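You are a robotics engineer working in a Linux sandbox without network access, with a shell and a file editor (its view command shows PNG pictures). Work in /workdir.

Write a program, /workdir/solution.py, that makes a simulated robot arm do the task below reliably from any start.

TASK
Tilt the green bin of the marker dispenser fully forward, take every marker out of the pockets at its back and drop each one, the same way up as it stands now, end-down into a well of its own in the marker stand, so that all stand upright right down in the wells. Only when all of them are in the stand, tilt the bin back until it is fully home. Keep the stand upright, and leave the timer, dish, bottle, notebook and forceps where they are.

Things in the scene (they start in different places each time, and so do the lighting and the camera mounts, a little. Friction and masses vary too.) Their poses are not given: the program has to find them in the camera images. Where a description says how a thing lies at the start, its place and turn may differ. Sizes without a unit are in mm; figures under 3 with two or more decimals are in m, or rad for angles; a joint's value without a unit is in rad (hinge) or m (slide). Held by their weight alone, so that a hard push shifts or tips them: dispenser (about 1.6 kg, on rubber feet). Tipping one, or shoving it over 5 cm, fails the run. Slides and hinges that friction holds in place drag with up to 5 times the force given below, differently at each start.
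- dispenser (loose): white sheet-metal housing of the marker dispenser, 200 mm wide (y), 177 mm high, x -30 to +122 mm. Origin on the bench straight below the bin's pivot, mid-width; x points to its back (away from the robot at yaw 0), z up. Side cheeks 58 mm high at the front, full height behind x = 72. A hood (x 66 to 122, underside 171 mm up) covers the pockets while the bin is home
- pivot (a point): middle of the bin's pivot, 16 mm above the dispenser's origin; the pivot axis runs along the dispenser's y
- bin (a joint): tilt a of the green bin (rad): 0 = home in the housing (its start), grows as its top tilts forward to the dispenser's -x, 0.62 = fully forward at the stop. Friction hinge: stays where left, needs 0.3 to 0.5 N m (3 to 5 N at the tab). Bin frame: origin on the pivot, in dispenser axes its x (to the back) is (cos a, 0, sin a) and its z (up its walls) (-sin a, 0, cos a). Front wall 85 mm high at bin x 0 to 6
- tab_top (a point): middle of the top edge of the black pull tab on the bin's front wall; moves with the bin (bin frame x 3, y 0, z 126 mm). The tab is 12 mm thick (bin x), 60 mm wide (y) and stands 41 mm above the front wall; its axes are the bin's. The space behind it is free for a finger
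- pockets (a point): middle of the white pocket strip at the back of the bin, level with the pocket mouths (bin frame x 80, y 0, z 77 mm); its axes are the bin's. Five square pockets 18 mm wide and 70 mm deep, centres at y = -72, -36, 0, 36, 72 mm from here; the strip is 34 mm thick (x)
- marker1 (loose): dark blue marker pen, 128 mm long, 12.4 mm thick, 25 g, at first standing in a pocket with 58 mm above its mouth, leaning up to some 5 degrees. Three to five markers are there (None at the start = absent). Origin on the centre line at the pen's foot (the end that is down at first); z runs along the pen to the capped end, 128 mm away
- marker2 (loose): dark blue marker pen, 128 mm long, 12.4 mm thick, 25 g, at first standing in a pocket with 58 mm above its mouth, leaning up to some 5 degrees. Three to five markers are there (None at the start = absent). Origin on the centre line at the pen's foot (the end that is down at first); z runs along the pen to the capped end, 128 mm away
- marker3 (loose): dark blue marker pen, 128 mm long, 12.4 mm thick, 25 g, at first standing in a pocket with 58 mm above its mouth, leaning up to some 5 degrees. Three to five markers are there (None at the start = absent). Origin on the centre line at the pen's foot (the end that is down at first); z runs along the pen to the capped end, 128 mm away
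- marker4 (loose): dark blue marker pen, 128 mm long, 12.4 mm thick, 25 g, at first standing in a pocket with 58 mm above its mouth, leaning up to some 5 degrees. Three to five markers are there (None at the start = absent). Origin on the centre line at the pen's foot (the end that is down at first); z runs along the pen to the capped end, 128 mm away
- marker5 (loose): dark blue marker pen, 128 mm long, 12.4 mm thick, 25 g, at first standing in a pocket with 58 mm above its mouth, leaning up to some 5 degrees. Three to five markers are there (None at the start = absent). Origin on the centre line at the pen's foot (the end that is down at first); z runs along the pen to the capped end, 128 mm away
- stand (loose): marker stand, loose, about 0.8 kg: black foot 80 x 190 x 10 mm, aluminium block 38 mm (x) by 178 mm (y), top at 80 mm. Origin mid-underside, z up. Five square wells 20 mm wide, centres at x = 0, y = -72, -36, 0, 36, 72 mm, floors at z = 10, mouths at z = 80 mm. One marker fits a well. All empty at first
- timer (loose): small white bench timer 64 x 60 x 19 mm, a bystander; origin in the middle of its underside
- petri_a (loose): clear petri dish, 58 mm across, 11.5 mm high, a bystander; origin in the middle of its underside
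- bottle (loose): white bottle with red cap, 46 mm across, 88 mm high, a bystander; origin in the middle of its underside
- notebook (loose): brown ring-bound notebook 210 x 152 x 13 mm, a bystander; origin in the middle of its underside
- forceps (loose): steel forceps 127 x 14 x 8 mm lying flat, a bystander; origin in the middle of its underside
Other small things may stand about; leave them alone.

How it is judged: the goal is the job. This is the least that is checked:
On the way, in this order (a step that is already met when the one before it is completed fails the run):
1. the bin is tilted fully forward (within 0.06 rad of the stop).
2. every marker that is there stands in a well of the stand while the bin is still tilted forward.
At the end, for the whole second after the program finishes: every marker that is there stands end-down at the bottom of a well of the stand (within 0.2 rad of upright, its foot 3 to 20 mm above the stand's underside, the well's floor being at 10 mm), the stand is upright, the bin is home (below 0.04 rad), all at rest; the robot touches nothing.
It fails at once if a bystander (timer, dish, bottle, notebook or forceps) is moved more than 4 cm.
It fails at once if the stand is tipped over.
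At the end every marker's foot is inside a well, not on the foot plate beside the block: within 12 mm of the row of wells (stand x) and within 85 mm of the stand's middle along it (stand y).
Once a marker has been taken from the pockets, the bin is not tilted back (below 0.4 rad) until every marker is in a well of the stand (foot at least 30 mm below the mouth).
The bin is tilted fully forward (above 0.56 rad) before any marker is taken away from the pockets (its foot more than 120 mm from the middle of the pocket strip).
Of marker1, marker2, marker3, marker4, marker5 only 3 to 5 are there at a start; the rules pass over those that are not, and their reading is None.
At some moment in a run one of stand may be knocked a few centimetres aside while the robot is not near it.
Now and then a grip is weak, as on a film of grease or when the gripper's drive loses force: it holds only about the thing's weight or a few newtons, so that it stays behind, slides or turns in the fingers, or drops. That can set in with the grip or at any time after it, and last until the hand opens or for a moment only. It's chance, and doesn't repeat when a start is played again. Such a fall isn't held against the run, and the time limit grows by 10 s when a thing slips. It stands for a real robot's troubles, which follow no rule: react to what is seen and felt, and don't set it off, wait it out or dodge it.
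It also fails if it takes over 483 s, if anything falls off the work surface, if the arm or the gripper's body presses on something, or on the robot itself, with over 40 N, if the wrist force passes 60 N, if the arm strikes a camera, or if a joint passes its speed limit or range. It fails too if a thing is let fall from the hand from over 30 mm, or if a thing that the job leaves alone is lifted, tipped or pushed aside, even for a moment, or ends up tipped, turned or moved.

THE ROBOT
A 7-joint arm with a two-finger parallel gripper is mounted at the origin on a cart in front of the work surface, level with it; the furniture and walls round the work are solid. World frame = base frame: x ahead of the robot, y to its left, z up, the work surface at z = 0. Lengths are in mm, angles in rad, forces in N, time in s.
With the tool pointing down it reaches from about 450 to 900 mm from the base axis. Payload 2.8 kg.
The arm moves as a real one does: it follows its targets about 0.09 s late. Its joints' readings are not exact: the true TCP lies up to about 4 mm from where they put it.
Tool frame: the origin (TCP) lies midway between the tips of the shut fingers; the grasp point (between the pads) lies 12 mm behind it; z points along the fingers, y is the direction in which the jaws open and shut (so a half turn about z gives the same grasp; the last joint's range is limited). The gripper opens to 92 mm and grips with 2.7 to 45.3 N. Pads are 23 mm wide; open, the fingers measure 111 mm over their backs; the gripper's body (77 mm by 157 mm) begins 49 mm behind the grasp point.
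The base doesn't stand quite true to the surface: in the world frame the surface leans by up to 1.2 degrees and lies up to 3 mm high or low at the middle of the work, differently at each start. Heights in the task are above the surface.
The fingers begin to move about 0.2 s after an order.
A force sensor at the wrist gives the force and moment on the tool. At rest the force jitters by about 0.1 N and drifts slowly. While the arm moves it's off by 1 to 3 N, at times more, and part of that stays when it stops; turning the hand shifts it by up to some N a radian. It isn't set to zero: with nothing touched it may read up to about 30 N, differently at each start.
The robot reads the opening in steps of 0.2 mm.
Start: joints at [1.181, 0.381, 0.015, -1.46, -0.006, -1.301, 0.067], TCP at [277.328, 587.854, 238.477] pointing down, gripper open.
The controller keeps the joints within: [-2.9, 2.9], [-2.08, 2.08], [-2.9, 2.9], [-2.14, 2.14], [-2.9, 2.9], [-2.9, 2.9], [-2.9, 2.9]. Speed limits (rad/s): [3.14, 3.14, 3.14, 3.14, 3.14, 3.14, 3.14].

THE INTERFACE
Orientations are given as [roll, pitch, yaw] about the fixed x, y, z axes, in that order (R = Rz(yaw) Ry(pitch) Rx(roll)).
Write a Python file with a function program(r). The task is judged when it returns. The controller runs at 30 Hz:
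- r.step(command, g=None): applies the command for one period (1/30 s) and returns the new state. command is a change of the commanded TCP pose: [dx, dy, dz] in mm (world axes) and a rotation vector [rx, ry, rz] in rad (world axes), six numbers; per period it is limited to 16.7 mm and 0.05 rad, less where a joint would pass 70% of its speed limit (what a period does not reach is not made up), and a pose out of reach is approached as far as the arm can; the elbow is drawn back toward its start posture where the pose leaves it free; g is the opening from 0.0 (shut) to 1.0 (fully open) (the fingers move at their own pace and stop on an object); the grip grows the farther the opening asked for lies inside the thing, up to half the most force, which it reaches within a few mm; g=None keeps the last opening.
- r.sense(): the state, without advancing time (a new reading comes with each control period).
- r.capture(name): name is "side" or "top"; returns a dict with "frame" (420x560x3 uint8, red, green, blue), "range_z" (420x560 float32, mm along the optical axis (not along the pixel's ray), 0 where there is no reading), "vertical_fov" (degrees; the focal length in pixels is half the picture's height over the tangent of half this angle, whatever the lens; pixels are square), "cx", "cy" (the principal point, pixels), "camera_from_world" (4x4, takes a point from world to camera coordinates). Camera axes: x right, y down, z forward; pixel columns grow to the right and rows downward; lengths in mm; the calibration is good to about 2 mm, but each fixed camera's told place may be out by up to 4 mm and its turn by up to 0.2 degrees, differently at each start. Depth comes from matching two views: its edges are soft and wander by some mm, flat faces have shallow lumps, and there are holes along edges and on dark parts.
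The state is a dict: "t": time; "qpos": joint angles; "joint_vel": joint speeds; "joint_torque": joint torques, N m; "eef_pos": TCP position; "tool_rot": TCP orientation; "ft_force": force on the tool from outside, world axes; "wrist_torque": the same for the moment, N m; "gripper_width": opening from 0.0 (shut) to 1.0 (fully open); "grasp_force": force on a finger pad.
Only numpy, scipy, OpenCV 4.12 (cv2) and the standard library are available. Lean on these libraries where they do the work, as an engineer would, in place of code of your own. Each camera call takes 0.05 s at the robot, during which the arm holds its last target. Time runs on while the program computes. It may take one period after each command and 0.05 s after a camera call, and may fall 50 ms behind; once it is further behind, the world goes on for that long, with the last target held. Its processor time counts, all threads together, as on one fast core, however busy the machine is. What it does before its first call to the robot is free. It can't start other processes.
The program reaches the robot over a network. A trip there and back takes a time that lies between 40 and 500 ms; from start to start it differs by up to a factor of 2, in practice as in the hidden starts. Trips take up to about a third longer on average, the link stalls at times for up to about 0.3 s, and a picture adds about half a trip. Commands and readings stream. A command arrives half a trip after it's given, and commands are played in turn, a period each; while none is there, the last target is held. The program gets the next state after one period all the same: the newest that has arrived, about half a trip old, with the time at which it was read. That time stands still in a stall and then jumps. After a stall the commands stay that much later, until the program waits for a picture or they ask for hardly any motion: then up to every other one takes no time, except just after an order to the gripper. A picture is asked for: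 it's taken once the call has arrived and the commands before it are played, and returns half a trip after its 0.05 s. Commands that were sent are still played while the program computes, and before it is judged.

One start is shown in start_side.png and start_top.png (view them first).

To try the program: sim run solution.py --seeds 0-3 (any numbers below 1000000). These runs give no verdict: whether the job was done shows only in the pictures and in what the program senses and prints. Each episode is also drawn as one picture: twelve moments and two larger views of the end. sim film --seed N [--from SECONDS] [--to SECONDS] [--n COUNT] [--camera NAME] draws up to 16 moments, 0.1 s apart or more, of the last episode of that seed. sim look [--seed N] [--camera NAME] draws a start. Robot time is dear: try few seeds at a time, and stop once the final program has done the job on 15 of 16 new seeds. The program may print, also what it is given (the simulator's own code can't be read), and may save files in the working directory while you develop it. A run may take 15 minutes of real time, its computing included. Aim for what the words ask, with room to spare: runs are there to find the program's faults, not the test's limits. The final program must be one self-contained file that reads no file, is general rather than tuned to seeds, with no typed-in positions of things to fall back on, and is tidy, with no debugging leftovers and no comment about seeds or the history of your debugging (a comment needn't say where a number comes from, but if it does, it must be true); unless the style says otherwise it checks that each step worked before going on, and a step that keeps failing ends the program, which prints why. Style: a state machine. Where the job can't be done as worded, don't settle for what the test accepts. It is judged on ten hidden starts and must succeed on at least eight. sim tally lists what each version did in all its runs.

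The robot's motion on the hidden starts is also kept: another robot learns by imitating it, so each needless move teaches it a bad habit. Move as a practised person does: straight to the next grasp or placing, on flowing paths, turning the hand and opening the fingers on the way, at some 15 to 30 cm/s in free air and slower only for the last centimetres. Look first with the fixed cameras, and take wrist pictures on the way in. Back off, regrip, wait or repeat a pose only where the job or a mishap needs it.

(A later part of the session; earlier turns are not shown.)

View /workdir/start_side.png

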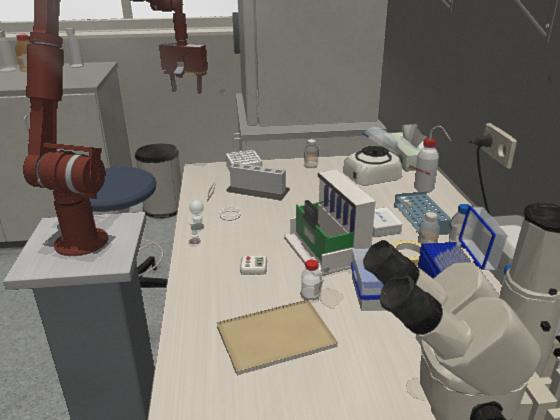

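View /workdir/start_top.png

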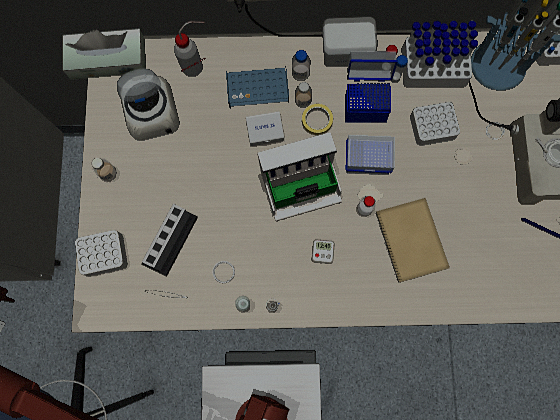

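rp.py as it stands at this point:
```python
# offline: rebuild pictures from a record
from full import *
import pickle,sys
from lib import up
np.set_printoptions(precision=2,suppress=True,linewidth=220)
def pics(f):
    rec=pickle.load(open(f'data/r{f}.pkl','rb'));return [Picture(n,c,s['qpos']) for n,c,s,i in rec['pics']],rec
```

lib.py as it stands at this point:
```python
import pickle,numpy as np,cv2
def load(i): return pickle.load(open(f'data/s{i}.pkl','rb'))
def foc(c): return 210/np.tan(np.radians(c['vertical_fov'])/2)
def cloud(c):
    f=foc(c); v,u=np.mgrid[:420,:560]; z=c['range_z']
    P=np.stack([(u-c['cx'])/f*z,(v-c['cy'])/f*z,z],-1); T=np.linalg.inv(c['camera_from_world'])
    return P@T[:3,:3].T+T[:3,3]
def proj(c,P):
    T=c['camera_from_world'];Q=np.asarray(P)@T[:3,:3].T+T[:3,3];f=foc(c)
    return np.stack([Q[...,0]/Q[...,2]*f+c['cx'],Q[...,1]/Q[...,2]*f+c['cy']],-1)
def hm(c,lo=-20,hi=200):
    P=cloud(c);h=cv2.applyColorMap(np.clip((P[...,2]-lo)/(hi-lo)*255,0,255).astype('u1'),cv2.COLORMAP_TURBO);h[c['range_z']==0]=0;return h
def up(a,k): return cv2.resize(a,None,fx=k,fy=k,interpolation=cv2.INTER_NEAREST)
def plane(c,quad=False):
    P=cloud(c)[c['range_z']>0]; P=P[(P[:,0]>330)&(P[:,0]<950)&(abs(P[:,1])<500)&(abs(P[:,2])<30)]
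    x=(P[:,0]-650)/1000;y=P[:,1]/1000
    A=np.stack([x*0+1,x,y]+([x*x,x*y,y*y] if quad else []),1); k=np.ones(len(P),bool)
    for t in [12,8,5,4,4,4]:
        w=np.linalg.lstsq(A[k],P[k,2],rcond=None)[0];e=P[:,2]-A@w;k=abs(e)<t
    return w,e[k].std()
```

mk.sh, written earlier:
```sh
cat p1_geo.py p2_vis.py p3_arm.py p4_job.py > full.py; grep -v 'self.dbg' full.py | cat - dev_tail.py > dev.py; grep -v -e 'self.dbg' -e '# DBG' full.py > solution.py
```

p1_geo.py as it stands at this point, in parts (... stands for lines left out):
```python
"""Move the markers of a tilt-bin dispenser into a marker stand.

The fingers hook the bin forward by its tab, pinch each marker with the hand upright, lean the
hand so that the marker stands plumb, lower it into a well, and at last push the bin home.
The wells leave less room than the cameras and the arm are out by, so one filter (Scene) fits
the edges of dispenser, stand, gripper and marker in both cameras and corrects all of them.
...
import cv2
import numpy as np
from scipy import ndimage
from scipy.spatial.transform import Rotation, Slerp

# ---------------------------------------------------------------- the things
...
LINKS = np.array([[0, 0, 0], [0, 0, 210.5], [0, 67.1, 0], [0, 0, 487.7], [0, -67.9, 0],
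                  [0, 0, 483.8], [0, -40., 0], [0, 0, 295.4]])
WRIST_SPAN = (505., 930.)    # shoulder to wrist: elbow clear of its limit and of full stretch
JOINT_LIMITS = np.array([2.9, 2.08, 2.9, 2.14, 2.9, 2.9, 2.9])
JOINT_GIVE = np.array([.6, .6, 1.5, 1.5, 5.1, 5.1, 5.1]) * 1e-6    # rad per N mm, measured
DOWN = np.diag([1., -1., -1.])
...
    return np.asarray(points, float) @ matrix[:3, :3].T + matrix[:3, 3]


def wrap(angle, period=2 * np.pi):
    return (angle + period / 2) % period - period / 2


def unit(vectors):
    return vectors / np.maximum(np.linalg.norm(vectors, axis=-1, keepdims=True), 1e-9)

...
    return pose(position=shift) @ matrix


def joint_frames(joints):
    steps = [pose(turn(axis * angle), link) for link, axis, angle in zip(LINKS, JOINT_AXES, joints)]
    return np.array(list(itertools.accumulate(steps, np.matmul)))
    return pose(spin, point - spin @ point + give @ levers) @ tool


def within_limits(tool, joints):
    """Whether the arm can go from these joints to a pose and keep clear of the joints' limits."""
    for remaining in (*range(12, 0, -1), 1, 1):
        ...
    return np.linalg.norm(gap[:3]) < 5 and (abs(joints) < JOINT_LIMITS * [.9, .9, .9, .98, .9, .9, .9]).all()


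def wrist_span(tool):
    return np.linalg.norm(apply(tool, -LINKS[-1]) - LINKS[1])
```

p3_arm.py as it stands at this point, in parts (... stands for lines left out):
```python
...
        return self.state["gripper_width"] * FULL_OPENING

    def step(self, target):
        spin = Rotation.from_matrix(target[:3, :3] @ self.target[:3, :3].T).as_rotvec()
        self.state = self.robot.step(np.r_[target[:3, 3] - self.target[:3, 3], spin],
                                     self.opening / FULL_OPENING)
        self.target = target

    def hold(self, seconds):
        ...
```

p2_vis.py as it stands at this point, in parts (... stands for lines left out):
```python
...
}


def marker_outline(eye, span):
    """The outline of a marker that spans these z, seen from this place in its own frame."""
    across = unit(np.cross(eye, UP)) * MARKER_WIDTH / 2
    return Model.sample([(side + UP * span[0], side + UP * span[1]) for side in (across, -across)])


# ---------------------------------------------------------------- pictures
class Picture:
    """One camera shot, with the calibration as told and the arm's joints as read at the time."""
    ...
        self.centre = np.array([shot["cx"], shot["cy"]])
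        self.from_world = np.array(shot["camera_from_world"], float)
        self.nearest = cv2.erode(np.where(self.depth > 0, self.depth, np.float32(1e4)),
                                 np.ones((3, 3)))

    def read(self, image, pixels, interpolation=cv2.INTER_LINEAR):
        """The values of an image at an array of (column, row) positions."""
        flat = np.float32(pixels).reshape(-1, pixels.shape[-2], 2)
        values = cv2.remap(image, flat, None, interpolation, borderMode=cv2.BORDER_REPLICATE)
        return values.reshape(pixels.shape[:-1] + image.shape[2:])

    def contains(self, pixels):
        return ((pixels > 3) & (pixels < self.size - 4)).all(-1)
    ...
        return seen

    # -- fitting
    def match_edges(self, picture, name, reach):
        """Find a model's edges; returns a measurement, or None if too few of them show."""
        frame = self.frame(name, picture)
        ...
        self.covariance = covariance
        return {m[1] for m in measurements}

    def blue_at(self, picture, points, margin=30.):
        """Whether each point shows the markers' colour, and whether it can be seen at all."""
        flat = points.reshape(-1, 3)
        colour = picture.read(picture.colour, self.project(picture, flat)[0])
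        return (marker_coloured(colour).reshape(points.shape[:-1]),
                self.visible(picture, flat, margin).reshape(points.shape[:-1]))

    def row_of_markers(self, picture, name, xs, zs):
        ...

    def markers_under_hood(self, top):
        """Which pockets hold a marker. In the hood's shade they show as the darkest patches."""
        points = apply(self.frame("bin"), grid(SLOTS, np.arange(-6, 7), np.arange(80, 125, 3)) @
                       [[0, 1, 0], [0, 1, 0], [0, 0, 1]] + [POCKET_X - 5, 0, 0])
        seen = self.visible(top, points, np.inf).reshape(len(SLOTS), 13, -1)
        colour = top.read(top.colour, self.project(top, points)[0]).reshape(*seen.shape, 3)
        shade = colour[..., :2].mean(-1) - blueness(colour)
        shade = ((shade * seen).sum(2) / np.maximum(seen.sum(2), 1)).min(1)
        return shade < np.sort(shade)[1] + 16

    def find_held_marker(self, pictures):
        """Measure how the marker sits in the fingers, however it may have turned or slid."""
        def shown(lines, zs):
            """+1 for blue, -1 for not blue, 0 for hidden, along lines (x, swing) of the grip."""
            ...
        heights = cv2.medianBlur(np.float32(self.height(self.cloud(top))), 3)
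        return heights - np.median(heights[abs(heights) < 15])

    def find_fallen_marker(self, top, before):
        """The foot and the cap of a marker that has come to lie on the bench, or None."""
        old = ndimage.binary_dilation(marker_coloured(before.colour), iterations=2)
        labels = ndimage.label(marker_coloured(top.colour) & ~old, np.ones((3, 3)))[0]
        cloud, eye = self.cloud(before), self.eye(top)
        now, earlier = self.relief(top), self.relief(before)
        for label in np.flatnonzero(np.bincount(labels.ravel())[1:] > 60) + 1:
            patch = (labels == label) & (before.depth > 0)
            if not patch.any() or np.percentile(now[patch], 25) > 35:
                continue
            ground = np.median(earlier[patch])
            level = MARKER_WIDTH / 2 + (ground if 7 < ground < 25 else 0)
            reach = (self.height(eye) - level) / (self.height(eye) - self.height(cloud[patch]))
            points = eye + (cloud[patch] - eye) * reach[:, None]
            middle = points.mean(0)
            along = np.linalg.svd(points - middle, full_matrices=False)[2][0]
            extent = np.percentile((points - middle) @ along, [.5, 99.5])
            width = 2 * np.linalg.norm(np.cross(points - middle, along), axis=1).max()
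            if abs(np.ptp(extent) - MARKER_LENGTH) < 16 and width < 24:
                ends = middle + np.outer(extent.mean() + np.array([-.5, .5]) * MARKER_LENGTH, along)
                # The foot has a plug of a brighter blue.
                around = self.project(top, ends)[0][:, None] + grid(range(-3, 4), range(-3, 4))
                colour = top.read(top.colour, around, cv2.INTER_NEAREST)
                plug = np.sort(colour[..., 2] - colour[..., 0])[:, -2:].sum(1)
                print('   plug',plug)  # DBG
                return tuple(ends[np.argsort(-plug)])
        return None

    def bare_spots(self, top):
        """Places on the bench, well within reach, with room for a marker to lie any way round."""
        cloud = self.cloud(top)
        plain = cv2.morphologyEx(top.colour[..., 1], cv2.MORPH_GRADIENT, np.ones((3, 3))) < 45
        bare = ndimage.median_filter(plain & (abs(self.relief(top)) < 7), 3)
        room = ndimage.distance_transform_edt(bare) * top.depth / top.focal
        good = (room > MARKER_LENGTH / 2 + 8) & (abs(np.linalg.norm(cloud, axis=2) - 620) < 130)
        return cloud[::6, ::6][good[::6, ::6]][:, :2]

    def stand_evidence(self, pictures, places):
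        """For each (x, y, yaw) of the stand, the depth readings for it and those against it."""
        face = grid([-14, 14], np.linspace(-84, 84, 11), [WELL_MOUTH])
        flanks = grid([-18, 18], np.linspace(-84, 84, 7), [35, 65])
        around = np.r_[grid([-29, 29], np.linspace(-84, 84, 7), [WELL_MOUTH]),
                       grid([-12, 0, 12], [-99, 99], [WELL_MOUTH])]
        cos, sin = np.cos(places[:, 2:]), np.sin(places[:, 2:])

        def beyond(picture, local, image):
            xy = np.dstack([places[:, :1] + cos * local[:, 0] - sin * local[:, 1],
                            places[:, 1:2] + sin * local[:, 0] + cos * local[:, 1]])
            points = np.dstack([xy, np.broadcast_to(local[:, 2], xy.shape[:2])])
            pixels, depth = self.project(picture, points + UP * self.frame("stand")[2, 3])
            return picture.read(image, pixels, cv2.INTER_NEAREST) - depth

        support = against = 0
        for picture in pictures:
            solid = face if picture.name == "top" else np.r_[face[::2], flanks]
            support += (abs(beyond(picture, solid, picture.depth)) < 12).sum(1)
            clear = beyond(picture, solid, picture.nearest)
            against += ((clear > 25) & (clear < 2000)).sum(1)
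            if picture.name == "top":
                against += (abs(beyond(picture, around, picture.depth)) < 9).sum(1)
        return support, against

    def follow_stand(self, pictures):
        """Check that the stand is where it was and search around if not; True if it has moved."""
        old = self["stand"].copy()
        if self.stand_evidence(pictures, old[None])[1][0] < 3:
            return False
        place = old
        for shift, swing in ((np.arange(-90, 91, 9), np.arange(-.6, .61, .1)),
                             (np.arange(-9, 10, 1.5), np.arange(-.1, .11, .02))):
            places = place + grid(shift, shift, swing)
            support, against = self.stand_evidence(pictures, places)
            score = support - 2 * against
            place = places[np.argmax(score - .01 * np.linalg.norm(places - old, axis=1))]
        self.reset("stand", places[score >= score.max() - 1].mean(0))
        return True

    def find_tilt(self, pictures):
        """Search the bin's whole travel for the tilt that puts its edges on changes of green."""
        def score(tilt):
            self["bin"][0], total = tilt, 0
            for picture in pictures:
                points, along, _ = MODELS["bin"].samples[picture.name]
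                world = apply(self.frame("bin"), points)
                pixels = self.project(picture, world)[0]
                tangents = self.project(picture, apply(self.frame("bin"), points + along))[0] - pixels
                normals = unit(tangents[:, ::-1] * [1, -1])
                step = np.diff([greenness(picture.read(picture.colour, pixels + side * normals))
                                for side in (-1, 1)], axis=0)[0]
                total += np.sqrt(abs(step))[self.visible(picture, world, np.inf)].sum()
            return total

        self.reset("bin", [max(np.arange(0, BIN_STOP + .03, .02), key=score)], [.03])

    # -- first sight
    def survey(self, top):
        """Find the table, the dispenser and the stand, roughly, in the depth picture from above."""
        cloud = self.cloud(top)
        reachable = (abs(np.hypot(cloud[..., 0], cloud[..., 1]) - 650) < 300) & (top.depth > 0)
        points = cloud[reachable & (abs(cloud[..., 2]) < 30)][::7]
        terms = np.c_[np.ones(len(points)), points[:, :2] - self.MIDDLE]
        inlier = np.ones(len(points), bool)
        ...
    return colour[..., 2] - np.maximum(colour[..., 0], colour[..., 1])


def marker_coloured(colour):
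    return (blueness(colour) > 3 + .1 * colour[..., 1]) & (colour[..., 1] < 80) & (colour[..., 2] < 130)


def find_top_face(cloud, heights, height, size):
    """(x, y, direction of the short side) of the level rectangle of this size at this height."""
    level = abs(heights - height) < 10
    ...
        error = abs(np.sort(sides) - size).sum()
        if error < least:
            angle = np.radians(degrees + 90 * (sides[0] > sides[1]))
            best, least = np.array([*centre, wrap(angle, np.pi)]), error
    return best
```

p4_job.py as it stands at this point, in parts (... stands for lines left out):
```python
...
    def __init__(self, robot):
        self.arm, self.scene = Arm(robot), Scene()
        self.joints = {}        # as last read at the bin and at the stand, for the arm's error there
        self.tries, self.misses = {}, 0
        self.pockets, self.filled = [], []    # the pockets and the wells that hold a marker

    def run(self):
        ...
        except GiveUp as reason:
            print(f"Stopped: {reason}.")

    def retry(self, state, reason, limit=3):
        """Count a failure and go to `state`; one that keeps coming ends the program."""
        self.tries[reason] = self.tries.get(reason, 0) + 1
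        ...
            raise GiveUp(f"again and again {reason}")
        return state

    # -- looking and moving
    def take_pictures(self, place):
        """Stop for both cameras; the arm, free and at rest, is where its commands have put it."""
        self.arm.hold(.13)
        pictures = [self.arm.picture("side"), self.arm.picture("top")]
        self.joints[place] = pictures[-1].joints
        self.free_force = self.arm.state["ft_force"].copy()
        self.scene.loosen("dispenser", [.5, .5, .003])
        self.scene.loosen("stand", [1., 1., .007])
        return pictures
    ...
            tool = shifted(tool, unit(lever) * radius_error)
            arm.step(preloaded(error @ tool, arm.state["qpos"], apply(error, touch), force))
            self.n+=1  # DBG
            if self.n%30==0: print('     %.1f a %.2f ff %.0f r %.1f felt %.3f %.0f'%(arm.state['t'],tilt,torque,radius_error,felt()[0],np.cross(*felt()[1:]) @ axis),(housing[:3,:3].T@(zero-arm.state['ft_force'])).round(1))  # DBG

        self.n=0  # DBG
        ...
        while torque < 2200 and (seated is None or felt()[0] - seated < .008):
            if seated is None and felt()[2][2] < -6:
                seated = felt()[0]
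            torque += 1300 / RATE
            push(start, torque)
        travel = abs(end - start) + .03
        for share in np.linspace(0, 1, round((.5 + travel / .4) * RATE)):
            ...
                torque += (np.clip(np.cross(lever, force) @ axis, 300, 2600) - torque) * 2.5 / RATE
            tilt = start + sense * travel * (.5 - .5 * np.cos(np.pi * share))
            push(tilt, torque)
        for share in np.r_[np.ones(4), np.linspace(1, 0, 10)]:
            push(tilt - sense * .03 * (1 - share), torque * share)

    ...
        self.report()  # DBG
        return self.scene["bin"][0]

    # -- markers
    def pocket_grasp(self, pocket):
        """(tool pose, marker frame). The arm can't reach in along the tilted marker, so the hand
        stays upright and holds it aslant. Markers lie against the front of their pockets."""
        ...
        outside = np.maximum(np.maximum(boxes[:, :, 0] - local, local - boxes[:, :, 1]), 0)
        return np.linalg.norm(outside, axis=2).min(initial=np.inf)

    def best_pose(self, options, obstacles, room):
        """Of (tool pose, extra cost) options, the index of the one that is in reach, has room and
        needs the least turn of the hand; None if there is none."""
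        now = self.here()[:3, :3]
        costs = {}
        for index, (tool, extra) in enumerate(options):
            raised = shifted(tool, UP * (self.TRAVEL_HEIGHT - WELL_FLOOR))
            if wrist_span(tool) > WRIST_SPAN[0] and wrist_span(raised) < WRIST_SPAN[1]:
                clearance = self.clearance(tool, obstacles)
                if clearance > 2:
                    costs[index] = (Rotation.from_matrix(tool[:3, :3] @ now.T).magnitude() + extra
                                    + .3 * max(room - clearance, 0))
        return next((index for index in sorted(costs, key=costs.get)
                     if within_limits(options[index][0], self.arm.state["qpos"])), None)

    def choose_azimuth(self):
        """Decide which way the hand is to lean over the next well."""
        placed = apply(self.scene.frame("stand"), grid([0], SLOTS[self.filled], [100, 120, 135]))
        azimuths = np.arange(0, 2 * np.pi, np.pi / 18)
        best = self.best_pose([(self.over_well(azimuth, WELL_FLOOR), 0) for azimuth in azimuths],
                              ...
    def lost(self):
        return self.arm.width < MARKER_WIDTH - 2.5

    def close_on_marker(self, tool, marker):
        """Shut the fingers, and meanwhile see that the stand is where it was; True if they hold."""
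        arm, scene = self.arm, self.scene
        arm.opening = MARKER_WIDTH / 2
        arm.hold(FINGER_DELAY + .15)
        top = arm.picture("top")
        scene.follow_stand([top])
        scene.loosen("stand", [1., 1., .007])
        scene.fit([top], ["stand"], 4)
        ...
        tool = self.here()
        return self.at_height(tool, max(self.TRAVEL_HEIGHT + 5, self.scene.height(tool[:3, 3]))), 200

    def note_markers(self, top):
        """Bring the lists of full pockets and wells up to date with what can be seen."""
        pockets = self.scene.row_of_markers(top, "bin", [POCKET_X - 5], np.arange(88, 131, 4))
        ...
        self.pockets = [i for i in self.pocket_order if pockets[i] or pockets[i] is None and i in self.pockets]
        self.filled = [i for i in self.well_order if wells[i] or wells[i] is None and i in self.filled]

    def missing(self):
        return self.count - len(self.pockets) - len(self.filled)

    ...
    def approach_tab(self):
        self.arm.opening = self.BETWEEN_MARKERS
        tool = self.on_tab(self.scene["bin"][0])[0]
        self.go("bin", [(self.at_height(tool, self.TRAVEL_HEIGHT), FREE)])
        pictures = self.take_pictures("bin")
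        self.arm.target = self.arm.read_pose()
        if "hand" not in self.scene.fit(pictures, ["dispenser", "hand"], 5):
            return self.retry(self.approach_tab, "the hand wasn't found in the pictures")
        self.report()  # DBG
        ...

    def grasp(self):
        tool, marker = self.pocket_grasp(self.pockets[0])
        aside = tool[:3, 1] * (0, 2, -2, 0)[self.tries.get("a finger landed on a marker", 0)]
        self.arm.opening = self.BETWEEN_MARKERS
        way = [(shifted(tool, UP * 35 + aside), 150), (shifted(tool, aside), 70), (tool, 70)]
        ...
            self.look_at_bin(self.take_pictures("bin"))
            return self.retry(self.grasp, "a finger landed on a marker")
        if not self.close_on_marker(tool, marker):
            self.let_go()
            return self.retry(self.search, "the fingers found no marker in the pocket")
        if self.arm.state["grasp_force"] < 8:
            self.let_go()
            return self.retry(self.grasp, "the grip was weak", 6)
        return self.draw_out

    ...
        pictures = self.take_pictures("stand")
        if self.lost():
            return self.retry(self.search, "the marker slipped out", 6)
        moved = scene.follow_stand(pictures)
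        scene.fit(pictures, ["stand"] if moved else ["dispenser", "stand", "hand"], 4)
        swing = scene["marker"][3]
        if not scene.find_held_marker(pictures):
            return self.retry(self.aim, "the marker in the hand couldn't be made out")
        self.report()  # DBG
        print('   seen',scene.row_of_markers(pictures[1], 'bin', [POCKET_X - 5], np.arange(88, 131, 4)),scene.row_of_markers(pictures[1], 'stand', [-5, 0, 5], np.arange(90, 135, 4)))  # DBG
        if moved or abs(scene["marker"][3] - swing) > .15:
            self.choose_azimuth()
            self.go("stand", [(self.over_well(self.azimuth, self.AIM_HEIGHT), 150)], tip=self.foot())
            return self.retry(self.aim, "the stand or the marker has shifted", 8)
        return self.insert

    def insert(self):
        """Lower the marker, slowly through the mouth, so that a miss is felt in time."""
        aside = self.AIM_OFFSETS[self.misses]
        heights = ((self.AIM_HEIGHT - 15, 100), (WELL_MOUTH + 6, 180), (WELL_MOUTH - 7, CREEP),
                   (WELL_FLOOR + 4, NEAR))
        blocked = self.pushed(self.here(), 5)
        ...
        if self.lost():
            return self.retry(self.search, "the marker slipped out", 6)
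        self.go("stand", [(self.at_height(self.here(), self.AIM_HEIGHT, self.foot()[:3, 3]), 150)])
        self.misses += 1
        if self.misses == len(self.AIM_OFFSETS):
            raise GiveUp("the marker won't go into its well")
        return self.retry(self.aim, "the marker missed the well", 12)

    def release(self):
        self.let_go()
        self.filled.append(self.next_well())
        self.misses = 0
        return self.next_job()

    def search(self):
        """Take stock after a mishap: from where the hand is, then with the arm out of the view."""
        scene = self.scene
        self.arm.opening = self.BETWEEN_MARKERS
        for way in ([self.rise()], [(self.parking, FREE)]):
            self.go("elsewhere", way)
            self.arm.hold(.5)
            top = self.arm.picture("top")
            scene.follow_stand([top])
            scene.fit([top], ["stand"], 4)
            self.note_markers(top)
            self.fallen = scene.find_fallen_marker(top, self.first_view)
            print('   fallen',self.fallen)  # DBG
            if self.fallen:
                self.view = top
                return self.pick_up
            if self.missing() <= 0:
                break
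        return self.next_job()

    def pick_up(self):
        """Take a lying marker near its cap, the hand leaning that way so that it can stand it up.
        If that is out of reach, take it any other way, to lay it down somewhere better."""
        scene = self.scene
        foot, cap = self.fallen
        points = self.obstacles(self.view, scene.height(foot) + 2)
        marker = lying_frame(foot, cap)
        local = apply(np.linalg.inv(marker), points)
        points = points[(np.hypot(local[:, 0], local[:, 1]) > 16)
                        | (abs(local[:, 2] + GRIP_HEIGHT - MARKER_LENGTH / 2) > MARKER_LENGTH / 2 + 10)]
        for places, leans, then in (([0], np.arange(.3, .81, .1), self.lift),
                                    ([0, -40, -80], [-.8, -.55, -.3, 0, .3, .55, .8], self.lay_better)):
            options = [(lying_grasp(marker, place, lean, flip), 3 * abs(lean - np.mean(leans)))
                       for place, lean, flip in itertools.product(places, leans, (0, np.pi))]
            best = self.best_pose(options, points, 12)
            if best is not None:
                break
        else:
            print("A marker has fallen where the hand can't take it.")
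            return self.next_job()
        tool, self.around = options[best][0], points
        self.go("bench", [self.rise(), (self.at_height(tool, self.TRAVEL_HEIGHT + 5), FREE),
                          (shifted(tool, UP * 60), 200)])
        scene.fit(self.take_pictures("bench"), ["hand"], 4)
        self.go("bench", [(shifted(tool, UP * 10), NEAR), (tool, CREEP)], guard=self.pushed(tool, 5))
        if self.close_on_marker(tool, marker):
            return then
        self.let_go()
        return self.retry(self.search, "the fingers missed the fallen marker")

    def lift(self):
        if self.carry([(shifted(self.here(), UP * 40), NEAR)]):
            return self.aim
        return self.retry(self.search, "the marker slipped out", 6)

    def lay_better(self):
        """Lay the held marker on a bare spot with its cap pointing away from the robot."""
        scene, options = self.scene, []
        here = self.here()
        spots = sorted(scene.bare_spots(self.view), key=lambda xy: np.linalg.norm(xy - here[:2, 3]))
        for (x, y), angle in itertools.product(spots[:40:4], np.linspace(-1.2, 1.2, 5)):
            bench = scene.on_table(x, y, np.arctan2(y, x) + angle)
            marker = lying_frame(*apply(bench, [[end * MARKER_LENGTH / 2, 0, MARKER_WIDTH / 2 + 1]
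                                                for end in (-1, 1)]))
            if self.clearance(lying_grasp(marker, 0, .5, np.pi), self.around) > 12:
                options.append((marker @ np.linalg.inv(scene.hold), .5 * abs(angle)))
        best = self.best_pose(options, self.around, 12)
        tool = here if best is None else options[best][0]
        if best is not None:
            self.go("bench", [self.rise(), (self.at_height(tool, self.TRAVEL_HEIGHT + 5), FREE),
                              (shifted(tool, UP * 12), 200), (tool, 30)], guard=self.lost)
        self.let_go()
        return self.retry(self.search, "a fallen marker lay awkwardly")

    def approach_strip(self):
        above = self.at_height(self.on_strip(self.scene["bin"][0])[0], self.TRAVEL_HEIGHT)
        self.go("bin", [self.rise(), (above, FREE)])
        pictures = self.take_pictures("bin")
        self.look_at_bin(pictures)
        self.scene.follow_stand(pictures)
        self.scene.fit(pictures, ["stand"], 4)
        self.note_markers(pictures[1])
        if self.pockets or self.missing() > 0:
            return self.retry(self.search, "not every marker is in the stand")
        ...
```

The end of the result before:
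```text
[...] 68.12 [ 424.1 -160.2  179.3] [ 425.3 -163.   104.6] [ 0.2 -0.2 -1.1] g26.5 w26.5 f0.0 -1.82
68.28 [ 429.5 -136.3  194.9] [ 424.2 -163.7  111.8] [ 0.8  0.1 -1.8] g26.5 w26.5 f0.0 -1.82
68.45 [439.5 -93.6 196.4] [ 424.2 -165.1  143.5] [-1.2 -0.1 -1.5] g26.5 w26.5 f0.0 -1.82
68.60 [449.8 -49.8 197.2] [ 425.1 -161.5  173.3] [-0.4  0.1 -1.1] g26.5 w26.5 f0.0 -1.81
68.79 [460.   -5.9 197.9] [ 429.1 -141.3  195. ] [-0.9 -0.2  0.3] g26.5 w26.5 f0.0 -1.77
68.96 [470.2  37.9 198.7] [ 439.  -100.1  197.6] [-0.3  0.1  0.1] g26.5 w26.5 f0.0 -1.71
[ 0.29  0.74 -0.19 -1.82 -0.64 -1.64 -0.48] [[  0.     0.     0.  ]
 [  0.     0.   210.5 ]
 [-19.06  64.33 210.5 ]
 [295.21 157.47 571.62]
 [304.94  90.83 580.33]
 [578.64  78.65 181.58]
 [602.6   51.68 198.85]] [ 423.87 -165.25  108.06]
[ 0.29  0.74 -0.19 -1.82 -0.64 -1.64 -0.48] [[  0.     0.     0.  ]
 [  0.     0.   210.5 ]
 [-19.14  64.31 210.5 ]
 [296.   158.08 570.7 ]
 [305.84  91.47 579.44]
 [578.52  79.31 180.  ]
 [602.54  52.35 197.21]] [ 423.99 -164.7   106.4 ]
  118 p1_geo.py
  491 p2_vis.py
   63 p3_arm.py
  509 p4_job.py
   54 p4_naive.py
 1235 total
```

```bash
cd /workdir; python3 - <<'E'
def sub(s,a,b,n=1):
    assert a in s,a
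    return s.replace(a,b) if n==0 else s.replace(a,b,n)
def between(s,a,b,new):
    i=s.index(a);j=s.index(b,i);return s[:i]+new+s[j:]
s=open('p1_geo.py').read()
s=between(s,"def within_limits","def wrist_span",'''def joints_for(tool, joints):
    """The joints after a move from these to a pose; None if they would come near their limits."""
    for remaining in (*range(12, 0, -1), 1, 1):
        now = forward_kinematics(joints)
        gap = np.r_[(tool - now)[:3, 3], turn_between(now, tool)]
        motion = np.hstack(jacobian(joints, now[:3, 3])).T
        joints = joints + np.linalg.pinv(motion) @ gap / remaining
    return joints if np.linalg.norm(gap[:3]) < 5 and (abs(joints) < JOINT_ROOM).all() else None


def forearm_distance(joints, points):
    """From the nearest of the points to the centre line of forearm and wrist."""
    elbow, wrist, hand = joint_frames(joints)[4:, :3, 3]
    line = np.r_[np.linspace(elbow, wrist, 25), [hand]]
    return cdist(line, points).min(initial=np.inf)


''')
s=sub(s,"JOINT_LIMITS = np.array([2.9, 2.08, 2.9, 2.14, 2.9, 2.9, 2.9])","JOINT_ROOM = np.array([2.6, 1.9, 2.6, 2.1, 2.6, 2.6, 2.6])    # a little inside the limits")
s=sub(s,"def joint_frames",'''def turn_between(start, end):
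    return Rotation.from_matrix(end[:3, :3] @ start[:3, :3].T).as_rotvec()


def joint_frames''')
s=sub(s,"from scipy.spatial.transform","from scipy.spatial.distance import cdist\nfrom scipy.spatial.transform")
s=sub(s,"The fingers hook the bin forward by its tab, pinch each marker with the hand upright, lean the\nhand so that the marker stands plumb, lower it into a well, and at last push the bin home.","The fingertips bear down on the tab and draw the bin forward. Each marker is pinched with the\nhand upright, stood plumb by leaning the hand, and lowered into a well. Then the bin is pushed home.")
s=sub(s,"def wrap(angle, period=2 * np.pi):\n    return (angle + period / 2) % period - period / 2\n\n\n","")
open('p1_geo.py','w').write(s)

s=open('p3_arm.py').read()
s=sub(s,'''        spin = Rotation.from_matrix(target[:3, :3] @ self.target[:3, :3].T).as_rotvec()
        self.state = self.robot.step(np.r_[target[:3, 3] - self.target[:3, 3], spin],
                                     self.opening / FULL_OPENING)
''','''        command = np.r_[(target - self.target)[:3, 3], turn_between(self.target, target)]
        self.state = self.robot.step(command, self.opening / FULL_OPENING)
''')
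open('p3_arm.py','w').write(s)

s=open('p2_vis.py').read()
s=sub(s,"wrap(angle, np.pi)]), error","angle]), error")
s=sub(s,'''                                 np.ones((3, 3)))

''','''                                 np.ones((3, 3)))
        # Where the markers' dark blue shows, once the tint of the light is taken out.
        tint = np.median(self.colour[::4, ::4].reshape(-1, 3), axis=0)
        balanced = self.colour * (tint[1] / tint)
        self.blue = ((blueness(balanced) > 5 + .12 * balanced[..., 1])
                     & (balanced[..., 1] < 80) & (balanced[..., 2] < 150))

''')
s=between(s,"def marker_coloured","def find_top_face","")
s=sub(s,'''        colour = picture.read(picture.colour, self.project(picture, flat)[0])
        return (marker_coloured(colour).reshape(points.shape[:-1]),
''','''        blue = picture.read(np.float32(picture.blue), self.project(picture, flat)[0]) > .5
        return (blue.reshape(points.shape[:-1]),
''')
s=between(s,"    def find_fallen_marker","    def find_tilt",'''    def find_fallen_marker(self, top, before):
        """(foot, cap, whether they are told apart for sure) of a marker on the bench, or None."""
        fresh = top.blue & ~ndimage.binary_dilation(before.blue, iterations=2)
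        labels = ndimage.label(fresh, np.ones((3, 3)))[0]
        cloud, eye = self.cloud(before), self.eye(top)
        now, earlier = self.relief(top), self.relief(before)
        for label in np.flatnonzero(np.bincount(labels.ravel())[1:] > 60) + 1:
            patch = (labels == label) & (before.depth > 0)
            if not patch.any() or np.percentile(now[patch], 25) > 35:
                continue
            ground = np.median(earlier[patch])
            level = MARKER_WIDTH / 2 + (ground if 7 < ground < 25 else 0)
            reach = (self.height(eye) - level) / (self.height(eye) - self.height(cloud[patch]))
            points = eye + (cloud[patch] - eye) * reach[:, None]
            middle = points.mean(0)
            along = np.linalg.svd(points - middle, full_matrices=False)[2][0]
            extent = np.percentile((points - middle) @ along, [.5, 99.5])
            width = 2 * np.linalg.norm(np.cross(points - middle, along), axis=1).max()
            if abs(np.ptp(extent) - MARKER_LENGTH) < 16 and width < 24:
                ends = middle + np.outer(extent.mean() + np.array([-.5, .5]) * MARKER_LENGTH, along)
                return self.tell_ends(top, ends)
        return None

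    def tell_ends(self, top, ends):
        """The foot has a plug of a brighter, greener blue; a shadow on one end can hide that."""
        around = self.project(top, ends)[0][:, None] + grid(range(-4, 5), range(-4, 5))
        red, green, blue = np.moveaxis(top.read(top.colour, around, cv2.INTER_NEAREST), -1, 0)
        plug = np.sort((blue + 2 * green - 3 * red) * (blue > green + 12))[:, -2:].sum(1)
        light = np.percentile(green, 70, axis=1)
        print('   plug',plug,light)  # DBG
        sure = plug.max() > 1.4 * plug.min() and light[plug.argmin()] > .75 * light.max()
        return *ends[np.argsort(-plug)], sure

    def bare_bench(self, top):
        """For every pixel, how far it is to anything but bare bench."""
        plain = cv2.morphologyEx(top.colour[..., 1], cv2.MORPH_GRADIENT, np.ones((3, 3))) < 45
        bare = ndimage.median_filter(plain & (abs(self.relief(top)) < 7), 3)
        return np.float32(ndimage.distance_transform_edt(bare) * self.eye(top)[2] / top.focal)

    # -- following the stand
    def stand_views(self, picture, places, local):
        """Pixels and depths of points of the stand, for each (x, y, yaw) it might have."""
        cos, sin = np.cos(places[:, 2:]), np.sin(places[:, 2:])
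        x = places[:, :1] + cos * local[:, 0] - sin * local[:, 1]
        y = places[:, 1:2] + sin * local[:, 0] + cos * local[:, 1]
        points = np.dstack([x, y, np.zeros(x.shape)])
        points[..., 2] = local[:, 2] - self.height(points)
        return self.project(picture, points)

    def stand_evidence(self, pictures, places):
        """For each place of the stand, the depth readings for it and those against it."""
        face = grid([-14, 14], np.linspace(-84, 84, 11), [WELL_MOUTH])
        flanks = grid([-18, 18], np.linspace(-84, 84, 7), [35, 65])
        around = np.r_[grid([-29, 29], np.linspace(-84, 84, 7), [WELL_MOUTH]),
                       grid([-12, 0, 12], [-99, 99], [WELL_MOUTH])]
        support = against = 0
        for picture in pictures:
            solid = face if picture.name == "top" else np.r_[face[::2], flanks]
            pixels, depth = self.stand_views(picture, places, solid)
            measured, nearest = (picture.read(image, pixels, cv2.INTER_NEAREST) - depth
                                 for image in (picture.depth, picture.nearest))
            support += (abs(measured) < 12).sum(1)
            against += ((nearest > 25) & (nearest < 2000)).sum(1)
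            if picture.name == "top":
                pixels, depth = self.stand_views(picture, places, around)
                against += (abs(picture.read(picture.depth, pixels, cv2.INTER_NEAREST) - depth) < 9).sum(1)
        return support, against

    def stand_contrast(self, picture, places):
        """For each place close to the stand's present one, the contrast under its edges."""
        points, _, _, normals, _ = self.outline(picture, "stand")
        if len(points) < 12:
            return 0
        pixels = self.stand_views(picture, places, points)[0]
        step = (picture.read(picture.colour, pixels + .6 * normals)
                - picture.read(picture.colour, pixels - .6 * normals))
        return np.sqrt(np.minimum(np.linalg.norm(step, axis=-1), 120)).sum(1)

    def follow_stand(self, pictures):
        """Check that the stand is where it was, and find it if not; True if it has moved."""
        old = self["stand"].copy()
        if self.stand_evidence(pictures, old[None])[1][0] < 3:
            return False
        place = old
        for shift, swing in ((np.arange(-90, 91, 9), np.arange(-.6, .61, .1)),
                             (np.arange(-9, 10, 1.5), np.arange(-.1, .11, .02))):
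            places = place + grid(shift, shift, swing)
            support, against = self.stand_evidence(pictures, places)
            score = support - 2 * against - 3 * abs(places[:, 2] - old[2])
            place = places[np.argmax(score - .01 * np.linalg.norm(places - old, axis=1))]
        self.reset("stand", places[score >= score.max() - 1].mean(0))
        shift = np.arange(-8, 9, 2)
        change = grid(shift, shift, np.arange(-.125, .126, .025))
        contrast = sum(self.stand_contrast(picture, self["stand"] + change) for picture in pictures)
        self["stand"][:] += change[np.argmax(contrast - np.linalg.norm(change * [1, 1, 80], axis=1))]
        print('   KNOCK',self['stand'])  # DBG
        return np.linalg.norm((self["stand"] - old) * [1, 1, 80]) > 6

    # -- the bin
''')
s=between(s,"    def match_edges","        if reach:",'''    def outline(self, picture, name, margin=30.):
        """A model's edge points in view: (points, edge numbers, pixels, normals, pixels per mm)."""
        frame = self.frame(name, picture)
        if name == "marker":
            points, along, edge = marker_outline(apply(np.linalg.inv(frame), self.eye(picture)))
        else:
            points, along, edge = MODELS[name].samples[picture.name]
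        pixels = self.project(picture, apply(frame, points))[0]
        tangents = self.project(picture, apply(frame, points + along))[0] - pixels
        seen = self.visible(picture, apply(frame, points), margin)
        seen &= np.linalg.norm(tangents, axis=1) > .08
        normals = unit(tangents[:, ::-1] * [1, -1])
        return points[seen], edge[seen], pixels[seen], normals[seen], tangents[seen]

    def match_edges(self, picture, name, reach):
        """Find a model's edges; returns a measurement, or None if too few of them show."""
        points, edge, pixels, normals, tangents = self.outline(picture, name)
        if len(points) < 12:
            return None
''')
s=between(s,"def marker_outline","# ---------------------------------------------------------------- pictures",'''def marker_outline(eye):
    """Points along the two flanks of a held marker, seen from this place in its own frame."""
    across = unit(np.cross(eye, UP)) * MARKER_WIDTH / 2
    foot, cap = -UP * GRIP_HEIGHT, UP * (MARKER_LENGTH - GRIP_HEIGHT)
    return Model.sample([(foot + side, cap + side) for side in (across, -across)])


''')
s=between(s,"                points, along, _ = MODELS[\"bin\"]","            return total",'''                _, _, pixels, normals, _ = self.outline(picture, "bin", np.inf)
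                if len(pixels):
                    inner, outer = (greenness(picture.read(picture.colour, pixels + side * normals))
                                    for side in (-1, 1))
                    total += np.sqrt(abs(inner - outer)).sum()
''')
s=between(s,"        points = apply(self.frame(\"bin\"), grid(SLOTS","        seen = self.visible(top, points, np.inf)",'''        slot, lean, z = grid(SLOTS, np.arange(-6, 7), np.arange(80, 125, 3)).T
        points = apply(self.frame("bin"), np.c_[np.full(len(z), POCKET_X - 5), slot + lean, z])
''')
s=sub(s,"        return shade < np.sort(shade)[1] + 16","        print('   shade',shade.round())  # DBG\n        return shade < np.sort(shade)[1] + 16    # at least three are there")
s=sub(s,"    def blue_at(","    # -- markers\n    def blue_at(")
s=sub(s,'''        x, swing = (0, 0) if score[usual].max() > score.max() - 2.5 else \\
            lines[score > score.max() - .5].mean(0)
''','''        as_usual = score[usual].max() > score.max() - 2.5
        x, swing = (0, 0) if as_usual else lines[score > score.max() - .5].mean(0)
''')
s=sub(s,'''        """Measure how the marker sits in the fingers, however it may have turned or slid."""''','''        """Measure how the marker sits in the fingers, turned or slid; False if it doesn't show."""''')
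open('p2_vis.py','w').write(s)

s=open('p4_job.py').read()
s=between(s,"    def retry(","    # -- looking",'''    def failures(self, reason):
        return self.tries.get((reason, len(self.filled)), 0)

    def retry(self, state, reason, limit=3):
        """Count a mishap and go to `state`; one that keeps coming ends the program."""
        if self.failures(reason) >= limit:
            raise GiveUp(f"again and again {reason}")
        self.tries[reason, len(self.filled)] = self.failures(reason) + 1
        print(f"At {self.arm.state['t']:.1f} s {reason}.")
        return state

''')
s=sub(s,'''        """Stop for both cameras; the arm, free and at rest, is where its commands have put it."""''','''        """Let the arm settle and look with both cameras."""''')
s=sub(s,'''        self.scene.loosen("dispenser", [.5, .5, .003])''','''        if np.linalg.norm((self.arm.read_pose() - self.arm.target)[:3, 3]) > 6:
            self.arm.target = self.arm.read_pose()    # the controller has cut a command short
        self.scene.loosen("dispenser", [1., 1., .007])''')
s=sub(s,"            torque += 1300 / RATE\n","            torque += (2700 - torque) * .6 / RATE\n")
s=between(s,"    def best_pose","    def choose_azimuth",'''    def best_pose(self, options, obstacles, room):
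        """Of (tool pose, extra cost) options, the index of the one that is in reach, has room and
        needs the least turn of the hand; None if there is none."""
        here, costs = self.here(), {}
        for index, (tool, extra) in enumerate(options):
            raised = shifted(tool, UP * (self.TRAVEL_HEIGHT - WELL_FLOOR))
            if wrist_span(tool) > WRIST_SPAN[0] and wrist_span(raised) < WRIST_SPAN[1]:
                clearance = self.clearance(tool, obstacles)
                if clearance > 2:
                    costs[index] = (np.linalg.norm(turn_between(here, tool)) + extra
                                    + .3 * max(room - clearance, 0))
        for index in sorted(costs, key=costs.get):
            joints = joints_for(options[index][0], self.arm.state["qpos"])
            if joints is not None and forearm_distance(joints, obstacles) > 75:
                return index
        return None

''')
s=sub(s,'''        arm, scene = self.arm, self.scene
        arm.opening = MARKER_WIDTH / 2
        arm.hold(FINGER_DELAY + .15)
        top = arm.picture("top")
        scene.follow_stand([top])
        scene.loosen("stand", [1., 1., .007])
        scene.fit([top], ["stand"], 4)
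''','''        arm, scene = self.arm, self.scene
        arm.opening = MARKER_WIDTH / 2
        arm.hold(FINGER_DELAY + .15)
        self.check_stand([arm.picture("top")])
''')
s=sub(s,"    def close_on_marker",'''    def check_stand(self, pictures):
        self.scene.follow_stand(pictures)
        self.scene.loosen("stand", [1., 1., .007])
        self.scene.fit(pictures, ["stand"], 3)

    def close_on_marker''')
s=between(s,"    def note_markers","    def missing",'''    def note_pockets(self, top):
        """Bring the list of full pockets up to date with what can be seen."""
        seen = self.scene.row_of_markers(top, "bin", [POCKET_X - 5], np.arange(88, 131, 4))
        print('   pockets',seen)  # DBG
        self.pockets = [i for i in self.pocket_order
                        if seen[i] or (seen[i] is None and i in self.pockets)]

    def note_markers(self, top):
        """The same for pockets and wells alike, when the hand is empty."""
        self.note_pockets(top)
        seen = self.scene.row_of_markers(top, "stand", [-5, 0, 5], np.arange(90, 135, 4))
        print('   wells',seen)  # DBG
        self.filled = [i for i in self.well_order
                       if seen[i] or (seen[i] is None and i in self.filled)]
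        self.count = max(self.count, len(self.pockets) + len(self.filled))

''')
s=sub(s,'''self.tries.get("a finger landed on a marker", 0)]''','''self.failures("a finger landed on a marker")]''')
s=sub(s,'''            self.let_go()
            return self.retry(self.search, "the fingers found''','''            self.let_go()
            self.count -= self.pockets[0] not in self.gripped    # then it may never have held one
            return self.retry(self.search, "the fingers found''')
s=sub(s,'''        if self.arm.state["grasp_force"] < 8:''','''        self.gripped.add(self.pockets[0])
        if self.arm.state["grasp_force"] < 8:''')
s=sub(s,"        self.tries, self.misses = {}, 0\n","        self.tries = {}\n        self.gripped = set()    # the pockets in which the fingers have felt a marker\n")
s=between(s,"        moved = scene.follow_stand(pictures)\n","        if moved or abs",'''        moved = scene.follow_stand(pictures)
        scene.fit(pictures, ["stand"] if moved else ["dispenser", "stand", "hand"], 3)
        swing = scene["marker"][3]
        if not scene.find_held_marker(pictures):
            print("The held marker doesn't show; it is taken to sit as it was gripped.")
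        self.report()  # DBG
        known = self.pockets
        self.note_pockets(pictures[1])
        self.pockets = [i for i in self.pocket_order if i in known + self.pockets]
''')
s=sub(s,"        aside = self.AIM_OFFSETS[self.misses]\n","        aside = self.AIM_OFFSETS[self.failures(\"the marker missed the well\")]\n")
s=between(s,"        self.misses += 1\n","    def release",'''        return self.retry(self.aim, "the marker missed the well", len(self.AIM_OFFSETS) - 1)

''')
s=sub(s,"        self.misses = 0\n","")
s=between(s,"    def search(","    def approach_strip",'''    def search(self):
        """Take stock after a mishap: from where the hand is, then with the arm out of the view."""
        self.arm.opening = self.BETWEEN_MARKERS
        for parked in (False, True):
            self.go("elsewhere", [(self.parking, FREE) if parked else self.rise()])
            self.arm.hold(.5)
            self.view = self.arm.picture("top")
            self.check_stand([self.view])
            self.note_markers(self.view)
            fallen = self.scene.find_fallen_marker(self.view, self.first_view)
            print('   fallen',fallen)  # DBG
            if fallen and (fallen[2] or parked):
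                self.fallen = lying_frame(*fallen[:2])
                return self.pick_up
            if not fallen and self.missing() == 0:
                break
        return self.next_job()

    def pick_up(self):
        """Take a lying marker near its cap, the hand leaning that way so that it can stand it up.
        If that is out of reach, take it any other way, to lay it down somewhere better."""
        scene, marker = self.scene, self.fallen
        points = self.obstacles(self.view, scene.height(marker[:3, 3]) + 2)
        local = apply(np.linalg.inv(marker), points)
        alongside = abs(local[:, 2] + GRIP_HEIGHT - MARKER_LENGTH / 2) < MARKER_LENGTH / 2 + 10
        itself = alongside & (np.hypot(local[:, 0], local[:, 1]) < 16)
        self.around = points[~itself]
        for places, leans, then in (([0], np.arange(.3, .81, .1), self.lift),
                                    ([0, -40, -80], np.linspace(-.8, .8, 7), self.lay_better)):
            options = [(lying_grasp(marker, place, lean, flip), 3 * abs(lean - np.mean(leans)))
                       for place, lean, flip in itertools.product(places, leans, (0, np.pi))]
            best = self.best_pose(options, self.around, 12)
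            if best is not None:
                break
        else:
            print("A marker has fallen where the hand can't take it.")
            return self.next_job()
        tool = options[best][0]
        # If something overhangs the marker, it is first drawn out from under that.
        over = local[alongside & ~itself & (abs(local[:, 1]) < 12) & (local[:, 0] < 0), 2]
        away = np.sign(apply(np.linalg.inv(marker), tool[:3, 3])[2] - over.mean()) if len(over) else 0
        out = shifted(tool, UP * 2 + marker[:3, 2] * 45 * away)
        self.way_up = [(out, 50), (shifted(out, UP * 40), NEAR)]
        self.go("bench", [self.rise(), (self.at_height(tool, self.TRAVEL_HEIGHT + 5), FREE),
                          (shifted(tool, UP * 60), 200)])
        scene.fit(self.take_pictures("bench"), ["hand"], 4)
        self.go("bench", [(shifted(tool, UP * 10), NEAR), (tool, CREEP)], guard=self.pushed(tool, 5))
        if self.close_on_marker(tool, marker):
            return then
        self.let_go()
        return self.retry(self.search, "the fingers missed the fallen marker")

    def lift(self):
        if self.carry(self.way_up):
            return self.aim
        return self.retry(self.search, "the marker slipped out", 6)

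    def lay_better(self):
        """Lay the held marker on the nearest bare spot, its cap pointing away from the robot."""
        scene, here, options = self.scene, self.here(), []
        bare = scene.bare_bench(self.view)
        axis = grid(np.linspace(-.5, .5, 5) * MARKER_LENGTH, [0], [MARKER_WIDTH / 2 + 1])
        for radius, bearing, angle in grid(range(520, 721, 40), np.arange(-.7, .71, .07), [-1, 0, 1]):
            line = apply(scene.on_table(*apply(pose(yaw(bearing)), [radius, 0, 0])[:2], bearing + angle), axis)
            marker = lying_frame(line[0], line[-1])
            if (self.view.read(bare, scene.project(self.view, line)[0]).min() > 25
                    and self.clearance(lying_grasp(marker, 0, .5, np.pi), self.around) > 12):
                options.append((marker @ np.linalg.inv(scene.hold),
                                np.linalg.norm(line[2] - here[:3, 3]) / 200))
        best = self.best_pose(options, self.around, 12)
        if best is None:
            self.let_go()
            self.go("bench", [self.rise()])
            raise GiveUp("there is no room on the bench to turn a fallen marker round")
        tool = options[best][0]
        self.go("bench", [*self.way_up, (self.at_height(self.way_up[-1][0], self.TRAVEL_HEIGHT + 5), 200),
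                          (self.at_height(tool, self.TRAVEL_HEIGHT + 5), FREE),
                          (shifted(tool, UP * 12), 200), (tool, 30)], guard=self.lost)
        self.let_go()
        return self.retry(self.search, "a fallen marker lay awkwardly")

''')
s=sub(s,'''        self.scene.follow_stand(pictures)
        self.scene.fit(pictures, ["stand"], 4)
        self.note_markers''','''        self.check_stand(pictures)
        self.note_markers''')
s=sub(s,"        self.go(\"bin\", [(self.at_height(tool, self.TRAVEL_HEIGHT), FREE)])\n        pictures = self.take_pictures(\"bin\")\n        self.arm.target = self.arm.read_pose()\n","        self.go(\"bin\", [(self.at_height(tool, self.TRAVEL_HEIGHT), FREE)])\n        pictures = self.take_pictures(\"bin\")\n        self.arm.target = self.arm.read_pose()    # the first move takes up a few mm of slack\n")
s=sub(s,"self.n%30==0","self.n%30==99")
s=sub(s,"        for share in np.r_[np.ones(4)","        print('   hinge',round(torque))  # DBG\n        for share in np.r_[np.ones(4)")
open('p4_job.py','w').write(s)
E
sh mk.sh; cat > t11.py <<'E'
from rp import *
from lib import load
import time
print('tilt at start (true 0):')
for i in range(8):
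    d=load(i);P=[Picture(n,d[n][0],d['s']['qpos']) for n in('side','top')];sc=Scene();sc.survey(P[1]);sc.fit(P,['dispenser','stand'],5);sc.markers_under_hood(P[1]);sc.find_tilt(P);sc.fit(P,['bin'],0);print(sc['bin'].round(3)*1000)
for f,ks in[(2167,[[12,13],[18,19],[20],[21,22]]),(1842,[[11],[12,13]]),(1883,[[6],[7,8]]),(1708,[[15]])]:
  P,rec=pics(f);sc=Scene();sc.survey(P[1]);sc.fit(P[:2],['dispenser','stand'],5);sc.fit(P[2:4],['dispenser','hand'],5);sc.reset('bin',[.61]);old=sc['stand'].copy()
  for k in ks:
    ps=[P[i] for i in k];sc.reset('stand',old);t=time.time();m=sc.follow_stand(ps);sc.fit(ps,['stand'],3);print(f,k,m,sc['stand'],round(time.time()-t,2))
for f in (2166,2167,2076,2078):
  P,rec=pics(f);sc=Scene();sc.survey(P[1]);sc.fit(P[:2],['dispenser','stand'],5)
  for k,p in enumerate(P[:17]):
    if p.name=='top':
      x=sc.find_fallen_marker(p,P[1])
      if x: print(f,k,x)
E
python3 t11.py
```

```text
tilt at start (true 0):
   shade [ 58. -11.  -8.  -9.  57.]
[-0.]
   shade [-7. -9. 62. -8. -8.]
[-2.]
   shade [-5. 46. 45. -6. -9.]
[-2.]
   shade [-8. 53. -8. -8. -7.]
[-1.]
   shade [-8. -9. -7. -8. 42.]
[-1.]
   shade [-4. -2. -3. -5. -3.]
[-0.]
   shade [20. 53. 21. 54. 22.]
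[-5.]
   shade [-4. 36. -3. 35. -3.]
[2.]
   KNOCK [604.37 245.86   2.95]
2167 [12, 13] True [603.54 246.06   2.95] 0.1
   KNOCK [603.37 246.11   2.95]
2167 [18, 19] True [603.64 246.08   2.95] 0.09
   KNOCK [604.09 245.28   2.95]
2167 [20] True [603.25 246.13   2.95] 0.07
   KNOCK [603.44 245.4    2.95]
2167 [21, 22] True [603.25 246.05   2.95] 0.1
   KNOCK [ 686.62 -100.79    1.53]
1842 [11] True [686.77 -99.86   1.53] 0.05
   KNOCK [ 687.5  -100.04    1.55]
1842 [12, 13] True [687.14 -98.98   1.54] 0.1
   KNOCK [462.01 -98.86   2.81]
1883 [6] True [463.79 -96.94   2.81] 0.06
   KNOCK [451.33 -95.24   2.81]
1883 [7, 8] True [452.23 -93.46   2.81] 0.12
   KNOCK [ 639.68 -189.26    1.81]
1708 [15] True [ 637.93 -188.13    1.82] 0.06
   plug [384.  39.] [164.  60.]
2166 7 (array([413.57, 100.95,   6.53]), array([311.13,  24.24,   4.05]), np.False_)
   plug [108. 112.] [ 45. 158.]
2166 11 (array([ 333.1 , -688.03,   -7.68]), array([ 411.33, -586.75,   -5.07]), np.False_)
   plug [233. 101.] [139. 136.]
2166 16 (array([ 671.26, -122.24,    5.75]), array([ 592.68, -223.24,    3.14]), np.True_)
   plug [309. 102.] [173. 174.]
2167 8 (array([447.38, 125.17,   4.48]), array([439.34, 252.92,   4.31]), np.True_)
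   plug [315.  36.] [186.  66.]
2167 10 (array([447.45, 119.25,   4.49]), array([440.87, 247.08,   4.31]), np.False_)
   plug [361.  63.] [164.  79.]
2076 7 (array([409.65, 120.81,   6.81]), array([319.47,  30.01,   4.25]), np.False_)
   plug [ 87. 449.] [172. 173.]
2078 8 (array([436.2 , 154.62,   4.52]), array([455.23, 281.19,   4.12]), np.True_)
```

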